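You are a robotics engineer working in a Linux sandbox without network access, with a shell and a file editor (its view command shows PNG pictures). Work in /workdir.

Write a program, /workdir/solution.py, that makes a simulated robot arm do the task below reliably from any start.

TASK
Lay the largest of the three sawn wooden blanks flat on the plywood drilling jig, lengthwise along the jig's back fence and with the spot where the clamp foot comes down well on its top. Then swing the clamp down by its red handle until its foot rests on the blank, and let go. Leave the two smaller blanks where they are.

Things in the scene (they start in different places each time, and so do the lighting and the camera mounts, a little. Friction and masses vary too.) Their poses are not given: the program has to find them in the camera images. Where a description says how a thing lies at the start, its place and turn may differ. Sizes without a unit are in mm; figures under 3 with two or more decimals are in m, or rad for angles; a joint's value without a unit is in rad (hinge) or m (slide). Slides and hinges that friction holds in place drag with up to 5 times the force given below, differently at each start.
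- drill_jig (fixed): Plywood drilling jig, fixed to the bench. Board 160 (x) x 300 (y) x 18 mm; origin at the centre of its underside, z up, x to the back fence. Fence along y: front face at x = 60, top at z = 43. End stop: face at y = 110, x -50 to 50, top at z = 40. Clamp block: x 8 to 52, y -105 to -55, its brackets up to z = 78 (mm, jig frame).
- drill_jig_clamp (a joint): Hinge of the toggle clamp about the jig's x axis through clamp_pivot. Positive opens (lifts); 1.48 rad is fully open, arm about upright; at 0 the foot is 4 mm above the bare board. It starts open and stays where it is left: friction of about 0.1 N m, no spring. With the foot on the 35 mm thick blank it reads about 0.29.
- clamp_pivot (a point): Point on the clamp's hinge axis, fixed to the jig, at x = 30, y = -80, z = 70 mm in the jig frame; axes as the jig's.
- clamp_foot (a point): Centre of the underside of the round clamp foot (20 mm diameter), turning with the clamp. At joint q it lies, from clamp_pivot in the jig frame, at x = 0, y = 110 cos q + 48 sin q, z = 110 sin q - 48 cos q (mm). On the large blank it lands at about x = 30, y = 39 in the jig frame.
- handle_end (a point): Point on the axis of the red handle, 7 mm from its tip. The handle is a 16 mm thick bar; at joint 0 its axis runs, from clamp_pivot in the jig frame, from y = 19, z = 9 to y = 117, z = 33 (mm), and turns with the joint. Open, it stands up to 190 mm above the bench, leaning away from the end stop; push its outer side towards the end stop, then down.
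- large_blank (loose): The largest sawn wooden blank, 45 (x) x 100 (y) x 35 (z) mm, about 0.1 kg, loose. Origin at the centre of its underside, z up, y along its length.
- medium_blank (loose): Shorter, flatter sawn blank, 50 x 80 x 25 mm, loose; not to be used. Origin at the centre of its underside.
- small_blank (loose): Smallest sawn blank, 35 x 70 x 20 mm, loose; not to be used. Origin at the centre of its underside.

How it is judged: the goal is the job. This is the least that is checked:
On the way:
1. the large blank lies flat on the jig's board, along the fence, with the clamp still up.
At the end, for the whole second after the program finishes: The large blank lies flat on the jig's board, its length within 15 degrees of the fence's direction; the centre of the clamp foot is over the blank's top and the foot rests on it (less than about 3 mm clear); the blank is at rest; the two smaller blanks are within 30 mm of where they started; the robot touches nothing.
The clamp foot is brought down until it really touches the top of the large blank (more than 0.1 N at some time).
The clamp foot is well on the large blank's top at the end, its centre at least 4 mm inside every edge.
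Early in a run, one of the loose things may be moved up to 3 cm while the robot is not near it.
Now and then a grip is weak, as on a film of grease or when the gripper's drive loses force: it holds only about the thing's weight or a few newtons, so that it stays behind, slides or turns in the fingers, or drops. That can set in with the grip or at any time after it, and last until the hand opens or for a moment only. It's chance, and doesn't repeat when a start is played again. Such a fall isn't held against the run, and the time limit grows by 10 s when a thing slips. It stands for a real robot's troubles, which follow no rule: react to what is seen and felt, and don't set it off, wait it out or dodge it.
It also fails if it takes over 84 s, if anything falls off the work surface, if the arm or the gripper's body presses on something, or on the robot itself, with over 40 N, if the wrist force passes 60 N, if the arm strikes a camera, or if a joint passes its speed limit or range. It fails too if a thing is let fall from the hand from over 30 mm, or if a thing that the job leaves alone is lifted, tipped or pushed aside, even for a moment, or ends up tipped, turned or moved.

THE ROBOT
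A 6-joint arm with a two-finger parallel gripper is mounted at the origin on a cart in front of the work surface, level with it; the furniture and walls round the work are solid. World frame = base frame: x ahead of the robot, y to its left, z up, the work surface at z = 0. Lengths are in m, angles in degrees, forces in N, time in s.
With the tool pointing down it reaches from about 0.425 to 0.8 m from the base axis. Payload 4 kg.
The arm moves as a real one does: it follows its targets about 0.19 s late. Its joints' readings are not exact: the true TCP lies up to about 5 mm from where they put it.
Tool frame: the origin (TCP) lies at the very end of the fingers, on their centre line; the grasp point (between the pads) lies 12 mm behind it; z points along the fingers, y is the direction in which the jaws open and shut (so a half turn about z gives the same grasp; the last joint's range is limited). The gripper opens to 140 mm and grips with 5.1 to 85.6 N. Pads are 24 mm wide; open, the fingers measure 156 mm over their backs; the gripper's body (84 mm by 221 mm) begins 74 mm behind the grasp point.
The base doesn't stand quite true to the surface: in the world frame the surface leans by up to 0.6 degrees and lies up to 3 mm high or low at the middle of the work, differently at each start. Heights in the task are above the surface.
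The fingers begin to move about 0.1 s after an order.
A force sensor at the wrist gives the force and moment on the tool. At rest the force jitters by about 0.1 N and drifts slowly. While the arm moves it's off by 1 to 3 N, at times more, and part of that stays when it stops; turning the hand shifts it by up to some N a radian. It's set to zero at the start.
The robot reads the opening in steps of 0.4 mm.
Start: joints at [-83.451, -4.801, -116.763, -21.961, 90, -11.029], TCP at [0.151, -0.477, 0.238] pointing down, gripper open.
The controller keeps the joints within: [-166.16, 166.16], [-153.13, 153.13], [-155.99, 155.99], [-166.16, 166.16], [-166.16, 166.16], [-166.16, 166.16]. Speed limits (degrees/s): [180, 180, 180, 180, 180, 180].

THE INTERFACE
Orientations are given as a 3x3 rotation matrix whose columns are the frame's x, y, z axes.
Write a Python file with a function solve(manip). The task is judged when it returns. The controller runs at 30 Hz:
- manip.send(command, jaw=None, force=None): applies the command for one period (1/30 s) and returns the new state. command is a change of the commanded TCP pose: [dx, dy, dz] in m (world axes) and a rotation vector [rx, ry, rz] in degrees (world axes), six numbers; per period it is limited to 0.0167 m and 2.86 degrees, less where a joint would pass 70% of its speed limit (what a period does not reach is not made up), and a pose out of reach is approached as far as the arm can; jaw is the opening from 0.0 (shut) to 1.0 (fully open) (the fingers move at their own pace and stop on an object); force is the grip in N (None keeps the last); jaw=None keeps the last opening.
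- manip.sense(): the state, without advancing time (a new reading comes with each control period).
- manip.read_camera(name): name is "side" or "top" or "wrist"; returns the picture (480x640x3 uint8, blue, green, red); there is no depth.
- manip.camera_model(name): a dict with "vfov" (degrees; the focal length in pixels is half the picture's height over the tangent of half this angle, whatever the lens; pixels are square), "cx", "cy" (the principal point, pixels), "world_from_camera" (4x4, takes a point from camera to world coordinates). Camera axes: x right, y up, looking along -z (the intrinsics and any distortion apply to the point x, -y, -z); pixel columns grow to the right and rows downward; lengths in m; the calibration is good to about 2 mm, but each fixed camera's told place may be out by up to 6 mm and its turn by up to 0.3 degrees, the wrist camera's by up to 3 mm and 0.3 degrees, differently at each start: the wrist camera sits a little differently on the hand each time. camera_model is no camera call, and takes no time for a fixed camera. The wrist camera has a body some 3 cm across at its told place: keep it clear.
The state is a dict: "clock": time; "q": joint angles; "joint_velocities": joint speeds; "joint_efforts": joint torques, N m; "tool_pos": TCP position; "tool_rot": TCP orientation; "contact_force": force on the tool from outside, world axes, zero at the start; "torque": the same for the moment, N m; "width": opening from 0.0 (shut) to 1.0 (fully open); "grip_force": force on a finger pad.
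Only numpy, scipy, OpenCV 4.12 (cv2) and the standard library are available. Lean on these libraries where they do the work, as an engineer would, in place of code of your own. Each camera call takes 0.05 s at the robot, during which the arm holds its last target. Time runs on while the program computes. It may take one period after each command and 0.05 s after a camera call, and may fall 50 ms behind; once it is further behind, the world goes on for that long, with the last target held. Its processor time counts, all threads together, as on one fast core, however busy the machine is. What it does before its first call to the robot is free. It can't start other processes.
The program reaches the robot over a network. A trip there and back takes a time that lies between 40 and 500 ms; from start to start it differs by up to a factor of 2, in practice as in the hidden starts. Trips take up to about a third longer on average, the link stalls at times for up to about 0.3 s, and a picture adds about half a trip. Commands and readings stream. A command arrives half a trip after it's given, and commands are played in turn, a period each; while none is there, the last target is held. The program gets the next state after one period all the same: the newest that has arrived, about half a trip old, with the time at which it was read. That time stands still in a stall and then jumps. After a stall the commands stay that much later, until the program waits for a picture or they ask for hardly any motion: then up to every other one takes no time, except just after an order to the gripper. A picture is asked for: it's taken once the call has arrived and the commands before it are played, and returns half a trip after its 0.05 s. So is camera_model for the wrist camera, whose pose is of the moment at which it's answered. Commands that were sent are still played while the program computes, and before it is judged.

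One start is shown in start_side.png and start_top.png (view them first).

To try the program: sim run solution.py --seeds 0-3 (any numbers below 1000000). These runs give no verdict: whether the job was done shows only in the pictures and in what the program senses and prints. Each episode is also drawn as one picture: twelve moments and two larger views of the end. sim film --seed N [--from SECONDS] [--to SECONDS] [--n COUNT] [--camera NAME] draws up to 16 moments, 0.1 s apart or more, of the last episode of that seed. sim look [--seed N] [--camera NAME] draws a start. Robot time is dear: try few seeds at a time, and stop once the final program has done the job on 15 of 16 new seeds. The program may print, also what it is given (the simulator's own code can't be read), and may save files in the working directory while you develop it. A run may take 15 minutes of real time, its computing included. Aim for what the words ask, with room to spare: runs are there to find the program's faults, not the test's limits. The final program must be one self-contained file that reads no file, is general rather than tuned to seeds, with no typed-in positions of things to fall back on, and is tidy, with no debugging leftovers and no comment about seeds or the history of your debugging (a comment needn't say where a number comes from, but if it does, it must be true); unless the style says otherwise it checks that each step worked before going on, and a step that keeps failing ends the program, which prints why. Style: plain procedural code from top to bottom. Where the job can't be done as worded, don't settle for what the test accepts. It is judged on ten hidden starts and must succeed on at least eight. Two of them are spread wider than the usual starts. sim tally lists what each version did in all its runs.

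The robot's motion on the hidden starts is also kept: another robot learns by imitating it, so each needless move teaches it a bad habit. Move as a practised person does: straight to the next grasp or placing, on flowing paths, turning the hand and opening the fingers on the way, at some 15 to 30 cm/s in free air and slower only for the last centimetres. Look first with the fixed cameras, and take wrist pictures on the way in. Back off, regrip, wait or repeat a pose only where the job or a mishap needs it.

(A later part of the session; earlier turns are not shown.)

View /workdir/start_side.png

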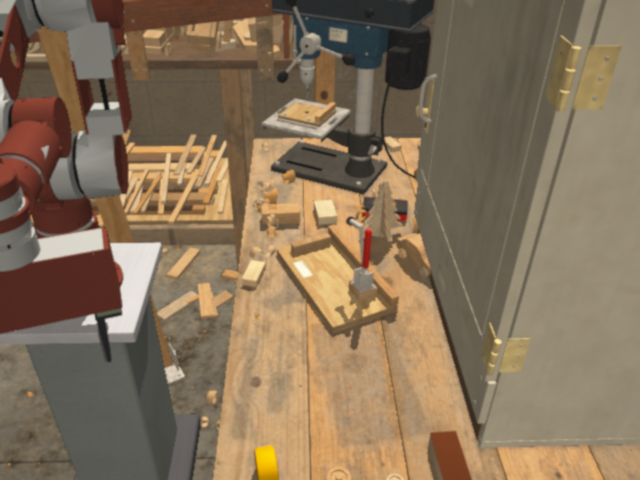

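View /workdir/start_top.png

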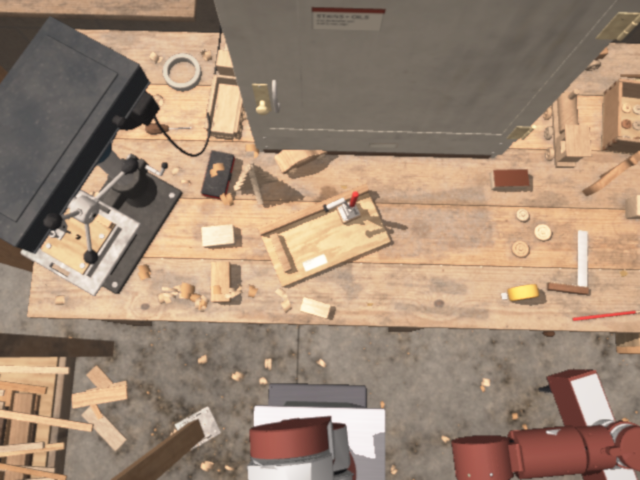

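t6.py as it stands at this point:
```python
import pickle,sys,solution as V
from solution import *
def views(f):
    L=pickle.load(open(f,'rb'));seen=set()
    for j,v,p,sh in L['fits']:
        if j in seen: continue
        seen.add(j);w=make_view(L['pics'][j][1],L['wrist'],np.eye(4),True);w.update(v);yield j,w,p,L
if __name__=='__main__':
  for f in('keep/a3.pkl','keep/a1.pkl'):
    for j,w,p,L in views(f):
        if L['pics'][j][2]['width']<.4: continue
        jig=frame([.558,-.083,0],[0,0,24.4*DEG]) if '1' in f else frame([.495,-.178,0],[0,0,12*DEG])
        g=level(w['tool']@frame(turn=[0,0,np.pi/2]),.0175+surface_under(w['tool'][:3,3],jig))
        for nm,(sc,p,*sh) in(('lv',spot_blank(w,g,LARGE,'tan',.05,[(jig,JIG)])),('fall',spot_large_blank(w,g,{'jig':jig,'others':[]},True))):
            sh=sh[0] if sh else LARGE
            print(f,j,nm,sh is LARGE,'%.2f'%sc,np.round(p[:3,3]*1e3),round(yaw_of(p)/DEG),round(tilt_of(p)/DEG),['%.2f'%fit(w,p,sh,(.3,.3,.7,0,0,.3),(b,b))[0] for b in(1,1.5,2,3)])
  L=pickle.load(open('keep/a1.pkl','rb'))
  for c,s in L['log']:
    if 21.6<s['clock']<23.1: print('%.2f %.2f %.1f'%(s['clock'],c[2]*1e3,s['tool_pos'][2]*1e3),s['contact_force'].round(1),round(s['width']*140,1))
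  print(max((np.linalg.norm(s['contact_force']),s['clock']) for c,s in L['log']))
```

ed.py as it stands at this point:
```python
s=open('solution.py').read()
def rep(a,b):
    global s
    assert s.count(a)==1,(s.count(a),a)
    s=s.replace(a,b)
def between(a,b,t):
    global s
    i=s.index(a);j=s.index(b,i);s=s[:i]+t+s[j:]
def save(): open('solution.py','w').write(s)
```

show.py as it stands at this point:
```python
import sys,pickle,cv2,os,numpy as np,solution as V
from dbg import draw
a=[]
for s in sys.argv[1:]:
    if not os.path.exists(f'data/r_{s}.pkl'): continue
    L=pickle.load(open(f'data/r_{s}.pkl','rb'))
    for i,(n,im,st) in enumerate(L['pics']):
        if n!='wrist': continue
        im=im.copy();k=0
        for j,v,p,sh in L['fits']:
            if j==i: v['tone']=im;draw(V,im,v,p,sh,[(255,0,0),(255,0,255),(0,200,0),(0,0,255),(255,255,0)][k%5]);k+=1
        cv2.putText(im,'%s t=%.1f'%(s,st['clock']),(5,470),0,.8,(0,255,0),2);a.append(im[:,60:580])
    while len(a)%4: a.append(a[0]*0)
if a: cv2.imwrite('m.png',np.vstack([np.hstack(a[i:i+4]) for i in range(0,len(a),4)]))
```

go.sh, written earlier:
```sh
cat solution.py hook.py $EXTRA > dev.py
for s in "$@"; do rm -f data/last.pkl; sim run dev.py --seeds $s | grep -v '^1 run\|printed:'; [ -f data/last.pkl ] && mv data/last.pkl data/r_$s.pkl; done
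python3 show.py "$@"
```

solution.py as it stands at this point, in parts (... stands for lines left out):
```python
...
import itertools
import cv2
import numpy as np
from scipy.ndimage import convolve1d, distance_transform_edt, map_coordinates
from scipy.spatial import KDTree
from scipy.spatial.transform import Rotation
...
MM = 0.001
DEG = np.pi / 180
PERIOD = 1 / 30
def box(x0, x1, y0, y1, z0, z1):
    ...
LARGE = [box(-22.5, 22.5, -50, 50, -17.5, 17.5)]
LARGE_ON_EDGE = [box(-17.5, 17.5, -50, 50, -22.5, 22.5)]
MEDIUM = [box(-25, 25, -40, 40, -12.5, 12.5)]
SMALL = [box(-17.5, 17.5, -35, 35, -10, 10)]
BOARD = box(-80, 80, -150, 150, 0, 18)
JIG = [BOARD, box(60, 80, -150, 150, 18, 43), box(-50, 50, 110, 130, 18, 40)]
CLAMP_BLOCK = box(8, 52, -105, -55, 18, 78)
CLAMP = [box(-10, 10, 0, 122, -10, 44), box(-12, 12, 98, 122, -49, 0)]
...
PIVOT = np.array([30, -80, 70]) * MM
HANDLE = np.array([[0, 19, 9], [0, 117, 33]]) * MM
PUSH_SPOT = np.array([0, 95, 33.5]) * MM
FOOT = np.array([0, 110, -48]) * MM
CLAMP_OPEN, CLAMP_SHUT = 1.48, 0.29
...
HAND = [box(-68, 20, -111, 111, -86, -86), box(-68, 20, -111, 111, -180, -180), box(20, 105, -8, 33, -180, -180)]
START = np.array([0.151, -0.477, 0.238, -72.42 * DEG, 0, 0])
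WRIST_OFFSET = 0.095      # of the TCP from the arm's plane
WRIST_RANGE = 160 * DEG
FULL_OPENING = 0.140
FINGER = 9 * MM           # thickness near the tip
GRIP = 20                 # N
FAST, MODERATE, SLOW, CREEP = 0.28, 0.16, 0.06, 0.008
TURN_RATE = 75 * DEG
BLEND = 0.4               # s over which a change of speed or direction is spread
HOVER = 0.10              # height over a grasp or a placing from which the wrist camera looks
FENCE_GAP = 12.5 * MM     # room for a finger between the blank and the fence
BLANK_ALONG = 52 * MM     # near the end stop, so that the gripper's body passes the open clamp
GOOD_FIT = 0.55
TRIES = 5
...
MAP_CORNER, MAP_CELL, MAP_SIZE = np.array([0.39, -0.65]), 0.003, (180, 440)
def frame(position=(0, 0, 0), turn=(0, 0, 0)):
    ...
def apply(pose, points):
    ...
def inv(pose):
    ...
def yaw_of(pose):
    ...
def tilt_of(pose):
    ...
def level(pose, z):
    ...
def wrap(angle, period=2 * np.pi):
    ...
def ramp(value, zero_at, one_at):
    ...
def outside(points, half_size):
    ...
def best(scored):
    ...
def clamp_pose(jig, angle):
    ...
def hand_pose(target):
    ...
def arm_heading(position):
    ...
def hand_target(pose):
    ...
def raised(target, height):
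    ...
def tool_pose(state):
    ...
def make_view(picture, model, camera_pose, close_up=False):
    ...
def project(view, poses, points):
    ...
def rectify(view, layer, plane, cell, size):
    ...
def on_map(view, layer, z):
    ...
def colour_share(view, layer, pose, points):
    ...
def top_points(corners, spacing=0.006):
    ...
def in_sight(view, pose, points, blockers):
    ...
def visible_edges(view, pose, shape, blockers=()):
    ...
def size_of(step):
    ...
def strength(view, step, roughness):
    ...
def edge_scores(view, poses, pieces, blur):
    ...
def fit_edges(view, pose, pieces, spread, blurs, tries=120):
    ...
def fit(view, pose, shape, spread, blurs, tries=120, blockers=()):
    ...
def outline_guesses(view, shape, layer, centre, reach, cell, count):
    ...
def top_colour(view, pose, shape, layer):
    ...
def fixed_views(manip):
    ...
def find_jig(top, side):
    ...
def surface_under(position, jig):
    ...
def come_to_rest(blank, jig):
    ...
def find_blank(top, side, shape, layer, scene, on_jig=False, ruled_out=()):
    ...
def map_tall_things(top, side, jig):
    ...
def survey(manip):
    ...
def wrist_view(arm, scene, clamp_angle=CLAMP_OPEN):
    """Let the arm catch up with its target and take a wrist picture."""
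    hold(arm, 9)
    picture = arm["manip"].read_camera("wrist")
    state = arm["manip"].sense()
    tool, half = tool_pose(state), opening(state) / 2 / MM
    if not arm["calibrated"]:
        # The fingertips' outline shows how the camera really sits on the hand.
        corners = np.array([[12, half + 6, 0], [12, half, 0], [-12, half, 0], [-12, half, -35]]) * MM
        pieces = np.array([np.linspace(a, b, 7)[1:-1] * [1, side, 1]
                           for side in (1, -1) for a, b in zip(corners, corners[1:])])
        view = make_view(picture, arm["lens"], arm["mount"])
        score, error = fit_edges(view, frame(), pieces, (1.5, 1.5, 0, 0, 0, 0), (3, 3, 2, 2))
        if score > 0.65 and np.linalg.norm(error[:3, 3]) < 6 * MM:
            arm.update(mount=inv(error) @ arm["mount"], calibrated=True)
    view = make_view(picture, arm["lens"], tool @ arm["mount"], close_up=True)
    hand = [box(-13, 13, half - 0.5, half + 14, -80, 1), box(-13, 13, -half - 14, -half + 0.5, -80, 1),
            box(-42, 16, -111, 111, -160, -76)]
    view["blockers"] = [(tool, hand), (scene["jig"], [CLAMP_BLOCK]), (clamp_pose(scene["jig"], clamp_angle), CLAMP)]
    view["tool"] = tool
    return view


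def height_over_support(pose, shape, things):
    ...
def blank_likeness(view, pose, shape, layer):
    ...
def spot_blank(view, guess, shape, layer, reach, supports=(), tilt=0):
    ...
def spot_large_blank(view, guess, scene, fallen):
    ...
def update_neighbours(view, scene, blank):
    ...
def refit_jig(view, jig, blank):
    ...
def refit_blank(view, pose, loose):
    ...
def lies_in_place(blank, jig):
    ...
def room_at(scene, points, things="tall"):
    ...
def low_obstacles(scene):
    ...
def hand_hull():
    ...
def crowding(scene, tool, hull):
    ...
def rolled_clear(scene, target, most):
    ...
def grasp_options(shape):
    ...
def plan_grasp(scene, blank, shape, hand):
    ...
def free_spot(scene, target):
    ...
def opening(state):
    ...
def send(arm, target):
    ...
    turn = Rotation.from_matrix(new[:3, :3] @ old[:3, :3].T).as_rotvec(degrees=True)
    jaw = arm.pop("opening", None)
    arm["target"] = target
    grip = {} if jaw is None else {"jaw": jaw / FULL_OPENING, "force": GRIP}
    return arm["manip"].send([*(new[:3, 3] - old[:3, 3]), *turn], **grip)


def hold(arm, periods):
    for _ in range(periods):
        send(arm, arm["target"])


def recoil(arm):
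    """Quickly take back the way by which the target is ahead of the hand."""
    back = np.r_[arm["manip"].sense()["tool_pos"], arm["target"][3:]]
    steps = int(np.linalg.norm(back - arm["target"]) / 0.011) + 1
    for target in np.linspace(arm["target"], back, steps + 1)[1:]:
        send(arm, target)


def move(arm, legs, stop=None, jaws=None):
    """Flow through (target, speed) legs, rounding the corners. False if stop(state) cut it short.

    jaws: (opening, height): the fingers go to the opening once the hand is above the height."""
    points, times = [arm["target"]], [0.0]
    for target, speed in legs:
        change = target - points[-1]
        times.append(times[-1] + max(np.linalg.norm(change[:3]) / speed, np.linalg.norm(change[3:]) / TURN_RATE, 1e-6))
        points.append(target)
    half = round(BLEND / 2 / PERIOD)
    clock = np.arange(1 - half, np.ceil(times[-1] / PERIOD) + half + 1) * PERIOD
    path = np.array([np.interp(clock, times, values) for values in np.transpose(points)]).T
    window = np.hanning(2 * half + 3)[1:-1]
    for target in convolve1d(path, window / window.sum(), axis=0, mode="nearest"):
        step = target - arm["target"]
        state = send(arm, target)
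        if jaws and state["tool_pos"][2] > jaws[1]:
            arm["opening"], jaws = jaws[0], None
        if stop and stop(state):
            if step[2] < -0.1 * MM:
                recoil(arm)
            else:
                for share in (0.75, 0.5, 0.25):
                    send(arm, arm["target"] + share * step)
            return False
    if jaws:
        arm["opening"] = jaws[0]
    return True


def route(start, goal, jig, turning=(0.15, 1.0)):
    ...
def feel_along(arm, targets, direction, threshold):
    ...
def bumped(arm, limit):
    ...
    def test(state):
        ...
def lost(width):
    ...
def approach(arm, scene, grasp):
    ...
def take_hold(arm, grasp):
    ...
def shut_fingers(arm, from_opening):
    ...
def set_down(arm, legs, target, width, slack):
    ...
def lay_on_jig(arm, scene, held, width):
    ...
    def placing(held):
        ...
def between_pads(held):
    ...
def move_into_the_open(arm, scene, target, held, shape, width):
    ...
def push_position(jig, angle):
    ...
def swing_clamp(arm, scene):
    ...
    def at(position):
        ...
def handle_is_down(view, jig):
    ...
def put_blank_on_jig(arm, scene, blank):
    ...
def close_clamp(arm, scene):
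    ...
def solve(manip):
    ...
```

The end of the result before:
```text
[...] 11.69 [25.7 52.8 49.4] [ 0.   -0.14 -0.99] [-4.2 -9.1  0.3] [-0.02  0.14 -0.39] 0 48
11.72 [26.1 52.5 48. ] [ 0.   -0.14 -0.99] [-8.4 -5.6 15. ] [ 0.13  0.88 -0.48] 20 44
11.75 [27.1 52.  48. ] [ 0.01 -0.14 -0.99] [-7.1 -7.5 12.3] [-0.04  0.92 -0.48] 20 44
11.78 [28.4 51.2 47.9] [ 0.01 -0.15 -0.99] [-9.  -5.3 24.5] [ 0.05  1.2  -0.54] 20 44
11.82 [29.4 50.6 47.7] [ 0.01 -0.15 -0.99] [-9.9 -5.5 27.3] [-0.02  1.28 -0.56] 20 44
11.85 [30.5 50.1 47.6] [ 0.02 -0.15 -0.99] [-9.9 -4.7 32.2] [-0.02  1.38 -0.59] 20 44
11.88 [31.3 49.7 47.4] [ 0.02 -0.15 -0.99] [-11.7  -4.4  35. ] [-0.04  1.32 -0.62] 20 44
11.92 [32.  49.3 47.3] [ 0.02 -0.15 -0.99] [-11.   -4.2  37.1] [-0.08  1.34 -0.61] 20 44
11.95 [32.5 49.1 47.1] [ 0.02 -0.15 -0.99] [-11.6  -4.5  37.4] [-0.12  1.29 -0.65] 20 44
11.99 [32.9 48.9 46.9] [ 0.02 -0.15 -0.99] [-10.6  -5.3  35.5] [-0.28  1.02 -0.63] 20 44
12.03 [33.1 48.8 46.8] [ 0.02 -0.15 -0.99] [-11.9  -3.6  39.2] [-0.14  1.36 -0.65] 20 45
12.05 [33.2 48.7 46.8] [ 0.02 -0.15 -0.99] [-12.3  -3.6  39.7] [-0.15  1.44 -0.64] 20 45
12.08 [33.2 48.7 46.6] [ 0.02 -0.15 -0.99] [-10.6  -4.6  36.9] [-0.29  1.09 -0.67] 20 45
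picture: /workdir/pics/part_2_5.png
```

```bash
cd /workdir; cat > t11.py <<'E'
from t6 import *
for f in sys.argv[1:]:
  L=pickle.load(open(f,'rb'));T=hand_pose(START);q=0;last=0
  for c,s in L['log']:
    c=np.array(c)
    if np.linalg.norm(c[3:])>2.8 or np.linalg.norm(c[:3])>.0105: print('big',s['clock'],c.round(4))
    if s['clock']-last>.3 or q==14:
        e=tool_pose(s);print('%.2f'%s['clock'],np.round((e-T)[:3,3]*1e3,1),Rotation.from_matrix(e[:3,:3]@T[:3,:3].T).as_rotvec(degrees=True).round(1),s['q'].round(),np.round(T[:3,3]*1e3))
    last=s['clock'];T[:3,3]+=c[:3];T[:3,:3]=Rotation.from_rotvec(c[3:],degrees=True).as_matrix()@T[:3,:3]
    q=q+1 if abs(c).max()<1e-6 else 0
    if f=='keep/f5.pkl' and 29.45<s['clock']<30.6: print('   %.2f'%s['clock'],np.round(T[:3,3]*1e3,1),np.round(s['tool_pos']*1e3,1),s['contact_force'].round(1))
E
python3 t11.py keep/f5.pkl keep/f4.pkl
```

```text
2.26 [-0.5  5.2 -5.5] [0.8 0.1 0. ] [ -83.   -5. -117.  -22.   90.  -11.] [ 151. -477.  238.]
6.90 [0.  0.2 0.5] [ 0.  0. -0.] [  17.   22. -114.  -47.   82.  -97.] [526. 222. 113.]
8.65 [0.2 0.4 1.4] [ 0. -0. -0.] [  17.   39. -115.  -65.   82.  -97.] [525. 221.   8.]
11.93 [-0.   0.9  0.5] [0. 0. 0.] [ -17.   31.  -97.  -41.   82. -108.] [ 637. -126.  132.]
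13.62 [0.  0.4 0.5] [ 0.  0. -0.] [ -16.   29.  -97.  -38.   82. -108.] [ 636. -125.  146.]
16.63 [0.4 0.2 1.8] [-0. -0. -0.] [ -20.   47. -113.  -84.   95.  -19.] [ 625. -107.   27.]
23.02 [ 0.4  0.2 -5.9] [-0. -3. -0.] [  -2.   23. -108.  -36.   90.   -2.] [564.  75. 113.]
24.80 [ 0.5  0.3 -5.2] [ 0. -3. -0.] [  -2.   37. -113.  -55.   90.   -2.] [552.  73.   6.]
28.15 [ 0.6  0.3 -5.8] [ 3.   0.1 -0. ] [ -18.   33.  -96.  -40.   88. -110.] [ 637. -121.  119.]
   29.48 [ 637.4 -123.2   23.2] [ 637.9 -123.    31.1] [ 0.8 -6.1 -0.7]
   29.52 [ 637.4 -123.2   22.9] [ 637.8 -122.9   29. ] [ 1.5 -6.3 -1.6]
   29.55 [ 637.4 -123.2   22.7] [ 637.7 -122.9   27. ] [ 1.8 -6.5 -1.7]
   29.56 [ 637.4 -123.2   22.4] [ 637.7 -122.9   26.5] [ 1.5 -6.5 -1.4]
   29.59 [ 637.4 -123.2   22.1] [ 637.6 -122.9   24.7] [ 1.6 -7.  -0.9]
   29.62 [ 637.4 -123.2   21.9] [ 637.6 -122.9   23.1] [ 1.1 -6.3 -1.5]
   29.66 [ 637.4 -123.2   21.6] [ 637.7 -123.    21.9] [-0.2 -5.   2.2]
   29.71 [ 637.4 -123.2   21.3] [ 638.9 -123.3   21.8] [ 0.4 -6.3  2.9]
   29.74 [ 638.9 -123.3   21.8] [ 639.4 -123.6   21.7] [ 0.1 -5.8  5.2]
   29.77 [ 638.9 -123.3   21.8] [ 639.7 -123.7   21.5] [-0.1 -6.   5.1]
   29.81 [ 638.9 -123.3   21.8] [ 639.7 -123.7   21.1] [ 0.2 -5.7  5.3]
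   29.84 [ 638.9 -123.3   21.8] [ 639.7 -123.5   20.8] [ 1.1 -5.9  5.4]
   29.88 [ 638.9 -123.3   21.8] [ 639.7 -123.4   20.5] [ 0.9 -5.5  5.3]
   29.91 [ 638.9 -123.3   21.8] [ 639.7 -123.3   20.3] [ 0.9 -5.5  6. ]
   29.93 [ 638.9 -123.3   21.8] [ 639.7 -123.3   20.1] [ 0.6 -5.6  6.4]
   29.96 [ 638.9 -123.3   21.8] [ 639.9 -123.5   20.1] [ 0.9 -5.5  7. ]
   29.99 [ 638.9 -123.3   21.8] [ 640.  -123.7   20.1] [ 0.4 -5.6  8.3]
   30.02 [ 638.9 -123.3   21.8] [ 640.2 -123.8   20.1] [ 0.  -6.1  8.6]
30.54 [ 1.1 -1.3 -2.2] [ 2.7 -0.1  0.1] [ -19.   45.  -97.  -53.   88. -110.] [ 639. -123.   22.]
   30.54 [ 638.9 -123.3   21.8] [ 640.  -124.6   19.6] [-39.1   2.6  37.5]
32.92 [ 0.6  0.2 -6. ] [ 3.   0.1 -0. ] [ -20.   28.  -92.  -31.   89. -111.] [ 640. -134.  168.]
1.33 [-0.2  1.6 -0.6] [ 0.3  0.  -0. ] [ -83.   -5. -117.  -22.   90.  -11.] [ 151. -477.  238.]
5.00 [ 0.2 -0.1  0.8] [-0. -0. -0.] [  -1.   11. -126.  -43.   83.  -63.] [486.  52. 113.]
6.74 [0.4 0.4 1. ] [-0.  -0.1  0. ] [  -2.   32. -124.  -62.   83.  -62.] [508.  42.  11.]
9.58 [-0.   0.3  0.5] [-0.  0. -0.] [  -3.   14. -122.  -42.   83.  -62.] [508.  38. 113.]
11.33 [0.5 0.4 1.1] [ 0.  -0.1 -0. ] [  -3.   32. -124.  -63.   83.  -61.] [504.  41.   9.]
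13.63 [-0.2  1.   0.3] [0. 0. 0.] [ -23.   16. -120.  -48.   82. -108.] [ 524. -157.  132.]
16.91 [0.2 0.2 0.5] [-0. -0.  0.] [ -23.   35. -120.  -68.   82. -108.] [ 529. -159.   28.]
```

```bash
cd /workdir; python3 - <<'E'
from ed import *
rep('TURN_RATE = 75 * DEG','TURN_RATE, TILT_RATE = 75 * DEG, 30 * DEG')
rep('''        times.append(times[-1] + max(np.linalg.norm(change[:3]) / speed, np.linalg.norm(change[3:]) / TURN_RATE, 1e-6))
''','''        travel = np.hypot(np.linalg.norm(change[:3]) / speed, np.linalg.norm(change[4:]) / TILT_RATE)
        times.append(times[-1] + max(travel, abs(change[3]) / TURN_RATE, 1e-6))
''')
between('def recoil','    steps = int(np','''def recoil(arm, direction):
    """Quickly take back the way by which the target is ahead of the hand in a direction."""
    ahead = max(0, (arm["target"][:3] - arm["manip"].sense()["tool_pos"]) @ direction)
    back = arm["target"] - np.r_[ahead * direction, 0, 0, 0]
''')
rep('int(np.linalg.norm(back - arm["target"]) / 0.011)','int(ahead / 0.011)')
rep('''                recoil(arm)
            else''','''                recoil(arm, step[:3] / np.linalg.norm(step[:3]))
            else''')
rep('            recoil(arm)\n            return True','            recoil(arm, direction)\n            return True')
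rep('''def hold(arm''','''def resync(arm, tool):
    """Take the resting hand's pose as the target, if the controller has left a part of the commands undone."""
    error = inv(hand_pose(arm["target"])) @ tool
    if np.linalg.norm(error[:3, 3]) > 4 * MM or Rotation.from_matrix(error[:3, :3]).magnitude() > 1.5 * DEG:
        arm["target"] = np.r_[hand_target(tool)[:5], np.arctan2(tool[2, 1], -tool[2, 2])]


def hold(arm''')
rep('''    if not arm["calibrated"]:''','''    resync(arm, tool)
    if not arm["calibrated"]:''')
save()
E
cat >> hook.py <<'E'
_rs=resync
def resync(arm,tool):
    o=arm['target'];_rs(arm,tool)
    if o is not arm['target']: print('RESYNC',np.round(arm['target']-o,4))
E
cat > fault.py <<'E'
_o=spot_large_blank;_n=[0]
def spot_large_blank(*a):
    r=_o(*a);_n[0]+=1
    return (r[0],r[1],list(LARGE)) if _n[0]==1 else r
E
EXTRA=fault.py bash go.sh 12; . ./mkf.sh; mkf "p[1]<.24"; EXTRA=fault.py bash go.sh 14; python3 show.py 12 14
```

View /workdir/m.png

```text
seed 12: ran (45.33 s, 2.25 s of it while the program computed)
  peaks (forces smoothed over 0.04 s; joint_speed as a share of its limit): {'wrist_N': 19.01, 'joint_speed': 0.49}
      1.7 survey jig (594.5 -58.5 0.0 yaw -2.2 tilt 0.0) blank (547.9 229.0 17.5 yaw 5.8 tilt 0.0) others ['(441.9 93.3 12.5 yaw 1.1 tilt 0.0)', '(457.5 303.7 10.0 yaw 2.7 tilt 0.0)']
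      1.7 plan_grasp off [ 0.  0. -5.] yaw 96 lean 8 open 65 direct True risk 0.00
      6.0 fit_edges calib 0.88 (1.0 -0.4 0.0 yaw 0.0 tilt 0.0)
      6.1 spot_blank tan 0.71 (530.1 236.6 14.9 yaw 5.0 tilt 0.0)
      6.2 spot_blank pale 0.61 (450.9 301.2 4.2 yaw 5.0 tilt 0.0)
      6.2 plan_grasp off [-0.  0. -2.] yaw 5 lean -30 open 120 direct False risk 0.00
    The large blank cannot go onto the jig as it lies; moving it into the open first.
     14.2 feel_along True after 6.1 mm (cmd 6.0)
     14.3 plan_grasp off [ 0.  0. -5.] yaw 65 lean 8 open 65 direct True risk 0.00
     17.3 spot_blank tan 0.46 (591.5 150.4 13.2 yaw 1.1 tilt 0.0)
     17.5 spot_blank tan 0.46 (545.0 204.2 30.3 yaw 156.3 tilt 3.9)
     17.6 spot_blank tan 0.67 (550.0 199.2 19.6 yaw 155.7 tilt 0.0)
     17.6 plan_grasp off [ 0.  0. -7.] yaw 156 lean 30 open 120 direct False risk 0.00
    The large blank cannot go onto the jig as it lies; moving it into the open first.
     25.9 feel_along True after 8.1 mm (cmd 8.0)
     26.0 plan_grasp off [  0. -12.  -6.] yaw 6 lean -0 open 65 direct True risk 0.00
     29.0 spot_blank tan 0.77 (537.9 186.9 14.7 yaw 96.5 tilt 0.0)
     29.1 spot_blank tan 0.77 (537.4 186.9 14.0 yaw 96.4 tilt 1.4)
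     29.1 spot_blank tan 0.54 (538.4 190.7 13.6 yaw 96.9 tilt 0.0)
     29.1 spot_blank pale 0.00 (441.9 93.3 12.5 yaw 1.1 tilt 0.0)
     29.4 plan_grasp off [ -0. -12.  -6.] yaw 7 lean -0 open 65 direct True risk 0.00
     33.9 refit_blank 0.85 rel (-0.7 0.4 -0.8 yaw 1.2 tilt 0.0)
     34.0 refit_jig (590.5 -57.9 0.4 yaw -1.9 tilt 0.0) 0.79
     36.8 feel_along True after 6.8 mm (cmd 6.7)
     37.6 refit_blank 0.83 rel (-0.4 -0.4 -1.1 yaw -1.3 tilt 0.0)
     37.6 lies_in_place True (25.1 52.8 34.4 yaw 178.7 tilt 0.0)
     42.4 feel_along True after 5.7 mm (cmd 5.6)
     43.9 lies_in_place True (26.3 56.6 34.4 yaw -178.8 tilt 0.0)
    Done: the large blank is clamped along the fence.
seed 12 drawn, picture: /workdir/pics/film_30_12.png
seed 14: ran (39.38 s, 2.11 s of it while the program computed)
  peaks (forces smoothed over 0.04 s; joint_speed as a share of its limit): {'wrist_N': 22.49, 'joint_speed': 0.53}
      1.9 survey jig (589.7 -40.3 0.0 yaw 21.6 tilt 0.0) blank (457.5 299.9 17.5 yaw 70.6 tilt 0.0) others ['(577.3 213.7 12.5 yaw 142.0 tilt 0.0)', '(425.0 173.4 10.0 yaw 12.7 tilt 0.0)']
      1.9 plan_grasp off [ 0.  0. -5.] yaw -19 lean 8 open 65 direct True risk 0.00
      6.4 fit_edges calib 0.81 (-0.6 0.6 0.0 yaw 0.0 tilt 0.0)
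      6.5 spot_blank tan 0.68 (478.7 288.9 11.0 yaw 70.5 tilt 0.0)
      6.6 spot_blank pale 0.00 (579.5 209.5 11.2 yaw 141.2 tilt 0.0)
      6.6 spot_blank pale 0.47 (383.5 184.5 12.0 yaw 2.9 tilt 0.0)
      6.6 plan_grasp off [ 0.  0. -5.] yaw -19 lean 8 open 65 direct True risk 0.00
    FAULT at 9.9917 [0.50049968 0.23520835 0.10087128]
    The large blank slipped or does not lie in place; fetching it again.
     10.8 plan_grasp off [ 0. -0.  9.] yaw 47 lean -0 open 55 direct False risk 0.00
     12.6 spot_blank tan 0.68 (512.1 115.4 16.3 yaw 108.8 tilt 0.0)
     12.7 spot_blank tan 0.66 (512.6 122.3 24.5 yaw 106.7 tilt 9.8)
     12.8 spot_blank tan 0.61 (519.2 124.2 20.0 yaw 106.1 tilt 0.0)
     12.9 spot_blank pale 0.83 (577.0 209.0 8.0 yaw 141.1 tilt 0.0)
     13.0 spot_blank pale 0.56 (424.4 170.5 8.0 yaw 14.6 tilt 0.0)
     13.0 plan_grasp off [-0.  0. -6.] yaw 109 lean -0 open 120 direct False risk 0.00
    The large blank cannot go onto the jig as it lies; moving it into the open first.
     19.6 feel_along True after 8.1 mm (cmd 8.1)
     19.7 plan_grasp off [-0. -0. -5.] yaw 19 lean 8 open 65 direct True risk 0.00
     22.5 spot_blank tan 0.67 (469.9 296.8 11.2 yaw 106.7 tilt 0.0)
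     22.6 spot_blank pale 0.84 (575.3 204.1 7.7 yaw 140.6 tilt 0.0)
     22.6 spot_blank pale 0.41 (460.9 188.9 7.7 yaw 104.3 tilt 0.0)
     22.6 plan_grasp off [ 0.  0. -5.] yaw 17 lean 8 open 65 direct True risk 0.00
     27.5 refit_blank 0.78 rel (-0.1 1.5 -0.1 yaw 0.2 tilt 0.0)
     27.6 refit_jig (587.4 -44.2 -2.9 yaw 21.5 tilt 0.0) 0.69
     30.5 feel_along True after 5.9 mm (cmd 5.9)
     31.4 refit_blank 0.75 rel (-1.5 0.5 -1.3 yaw -0.1 tilt 0.0)
     31.4 lies_in_place True (26.6 51.7 34.2 yaw 179.9 tilt 0.0)
     36.4 feel_along True after 4.5 mm (cmd 4.5)
     37.9 lies_in_place True (27.1 57.1 34.2 yaw -179.3 tilt 0.0)
    Done: the large blank is clamped along the fence.
seed 14 drawn, picture: /workdir/pics/film_31_14.png
```

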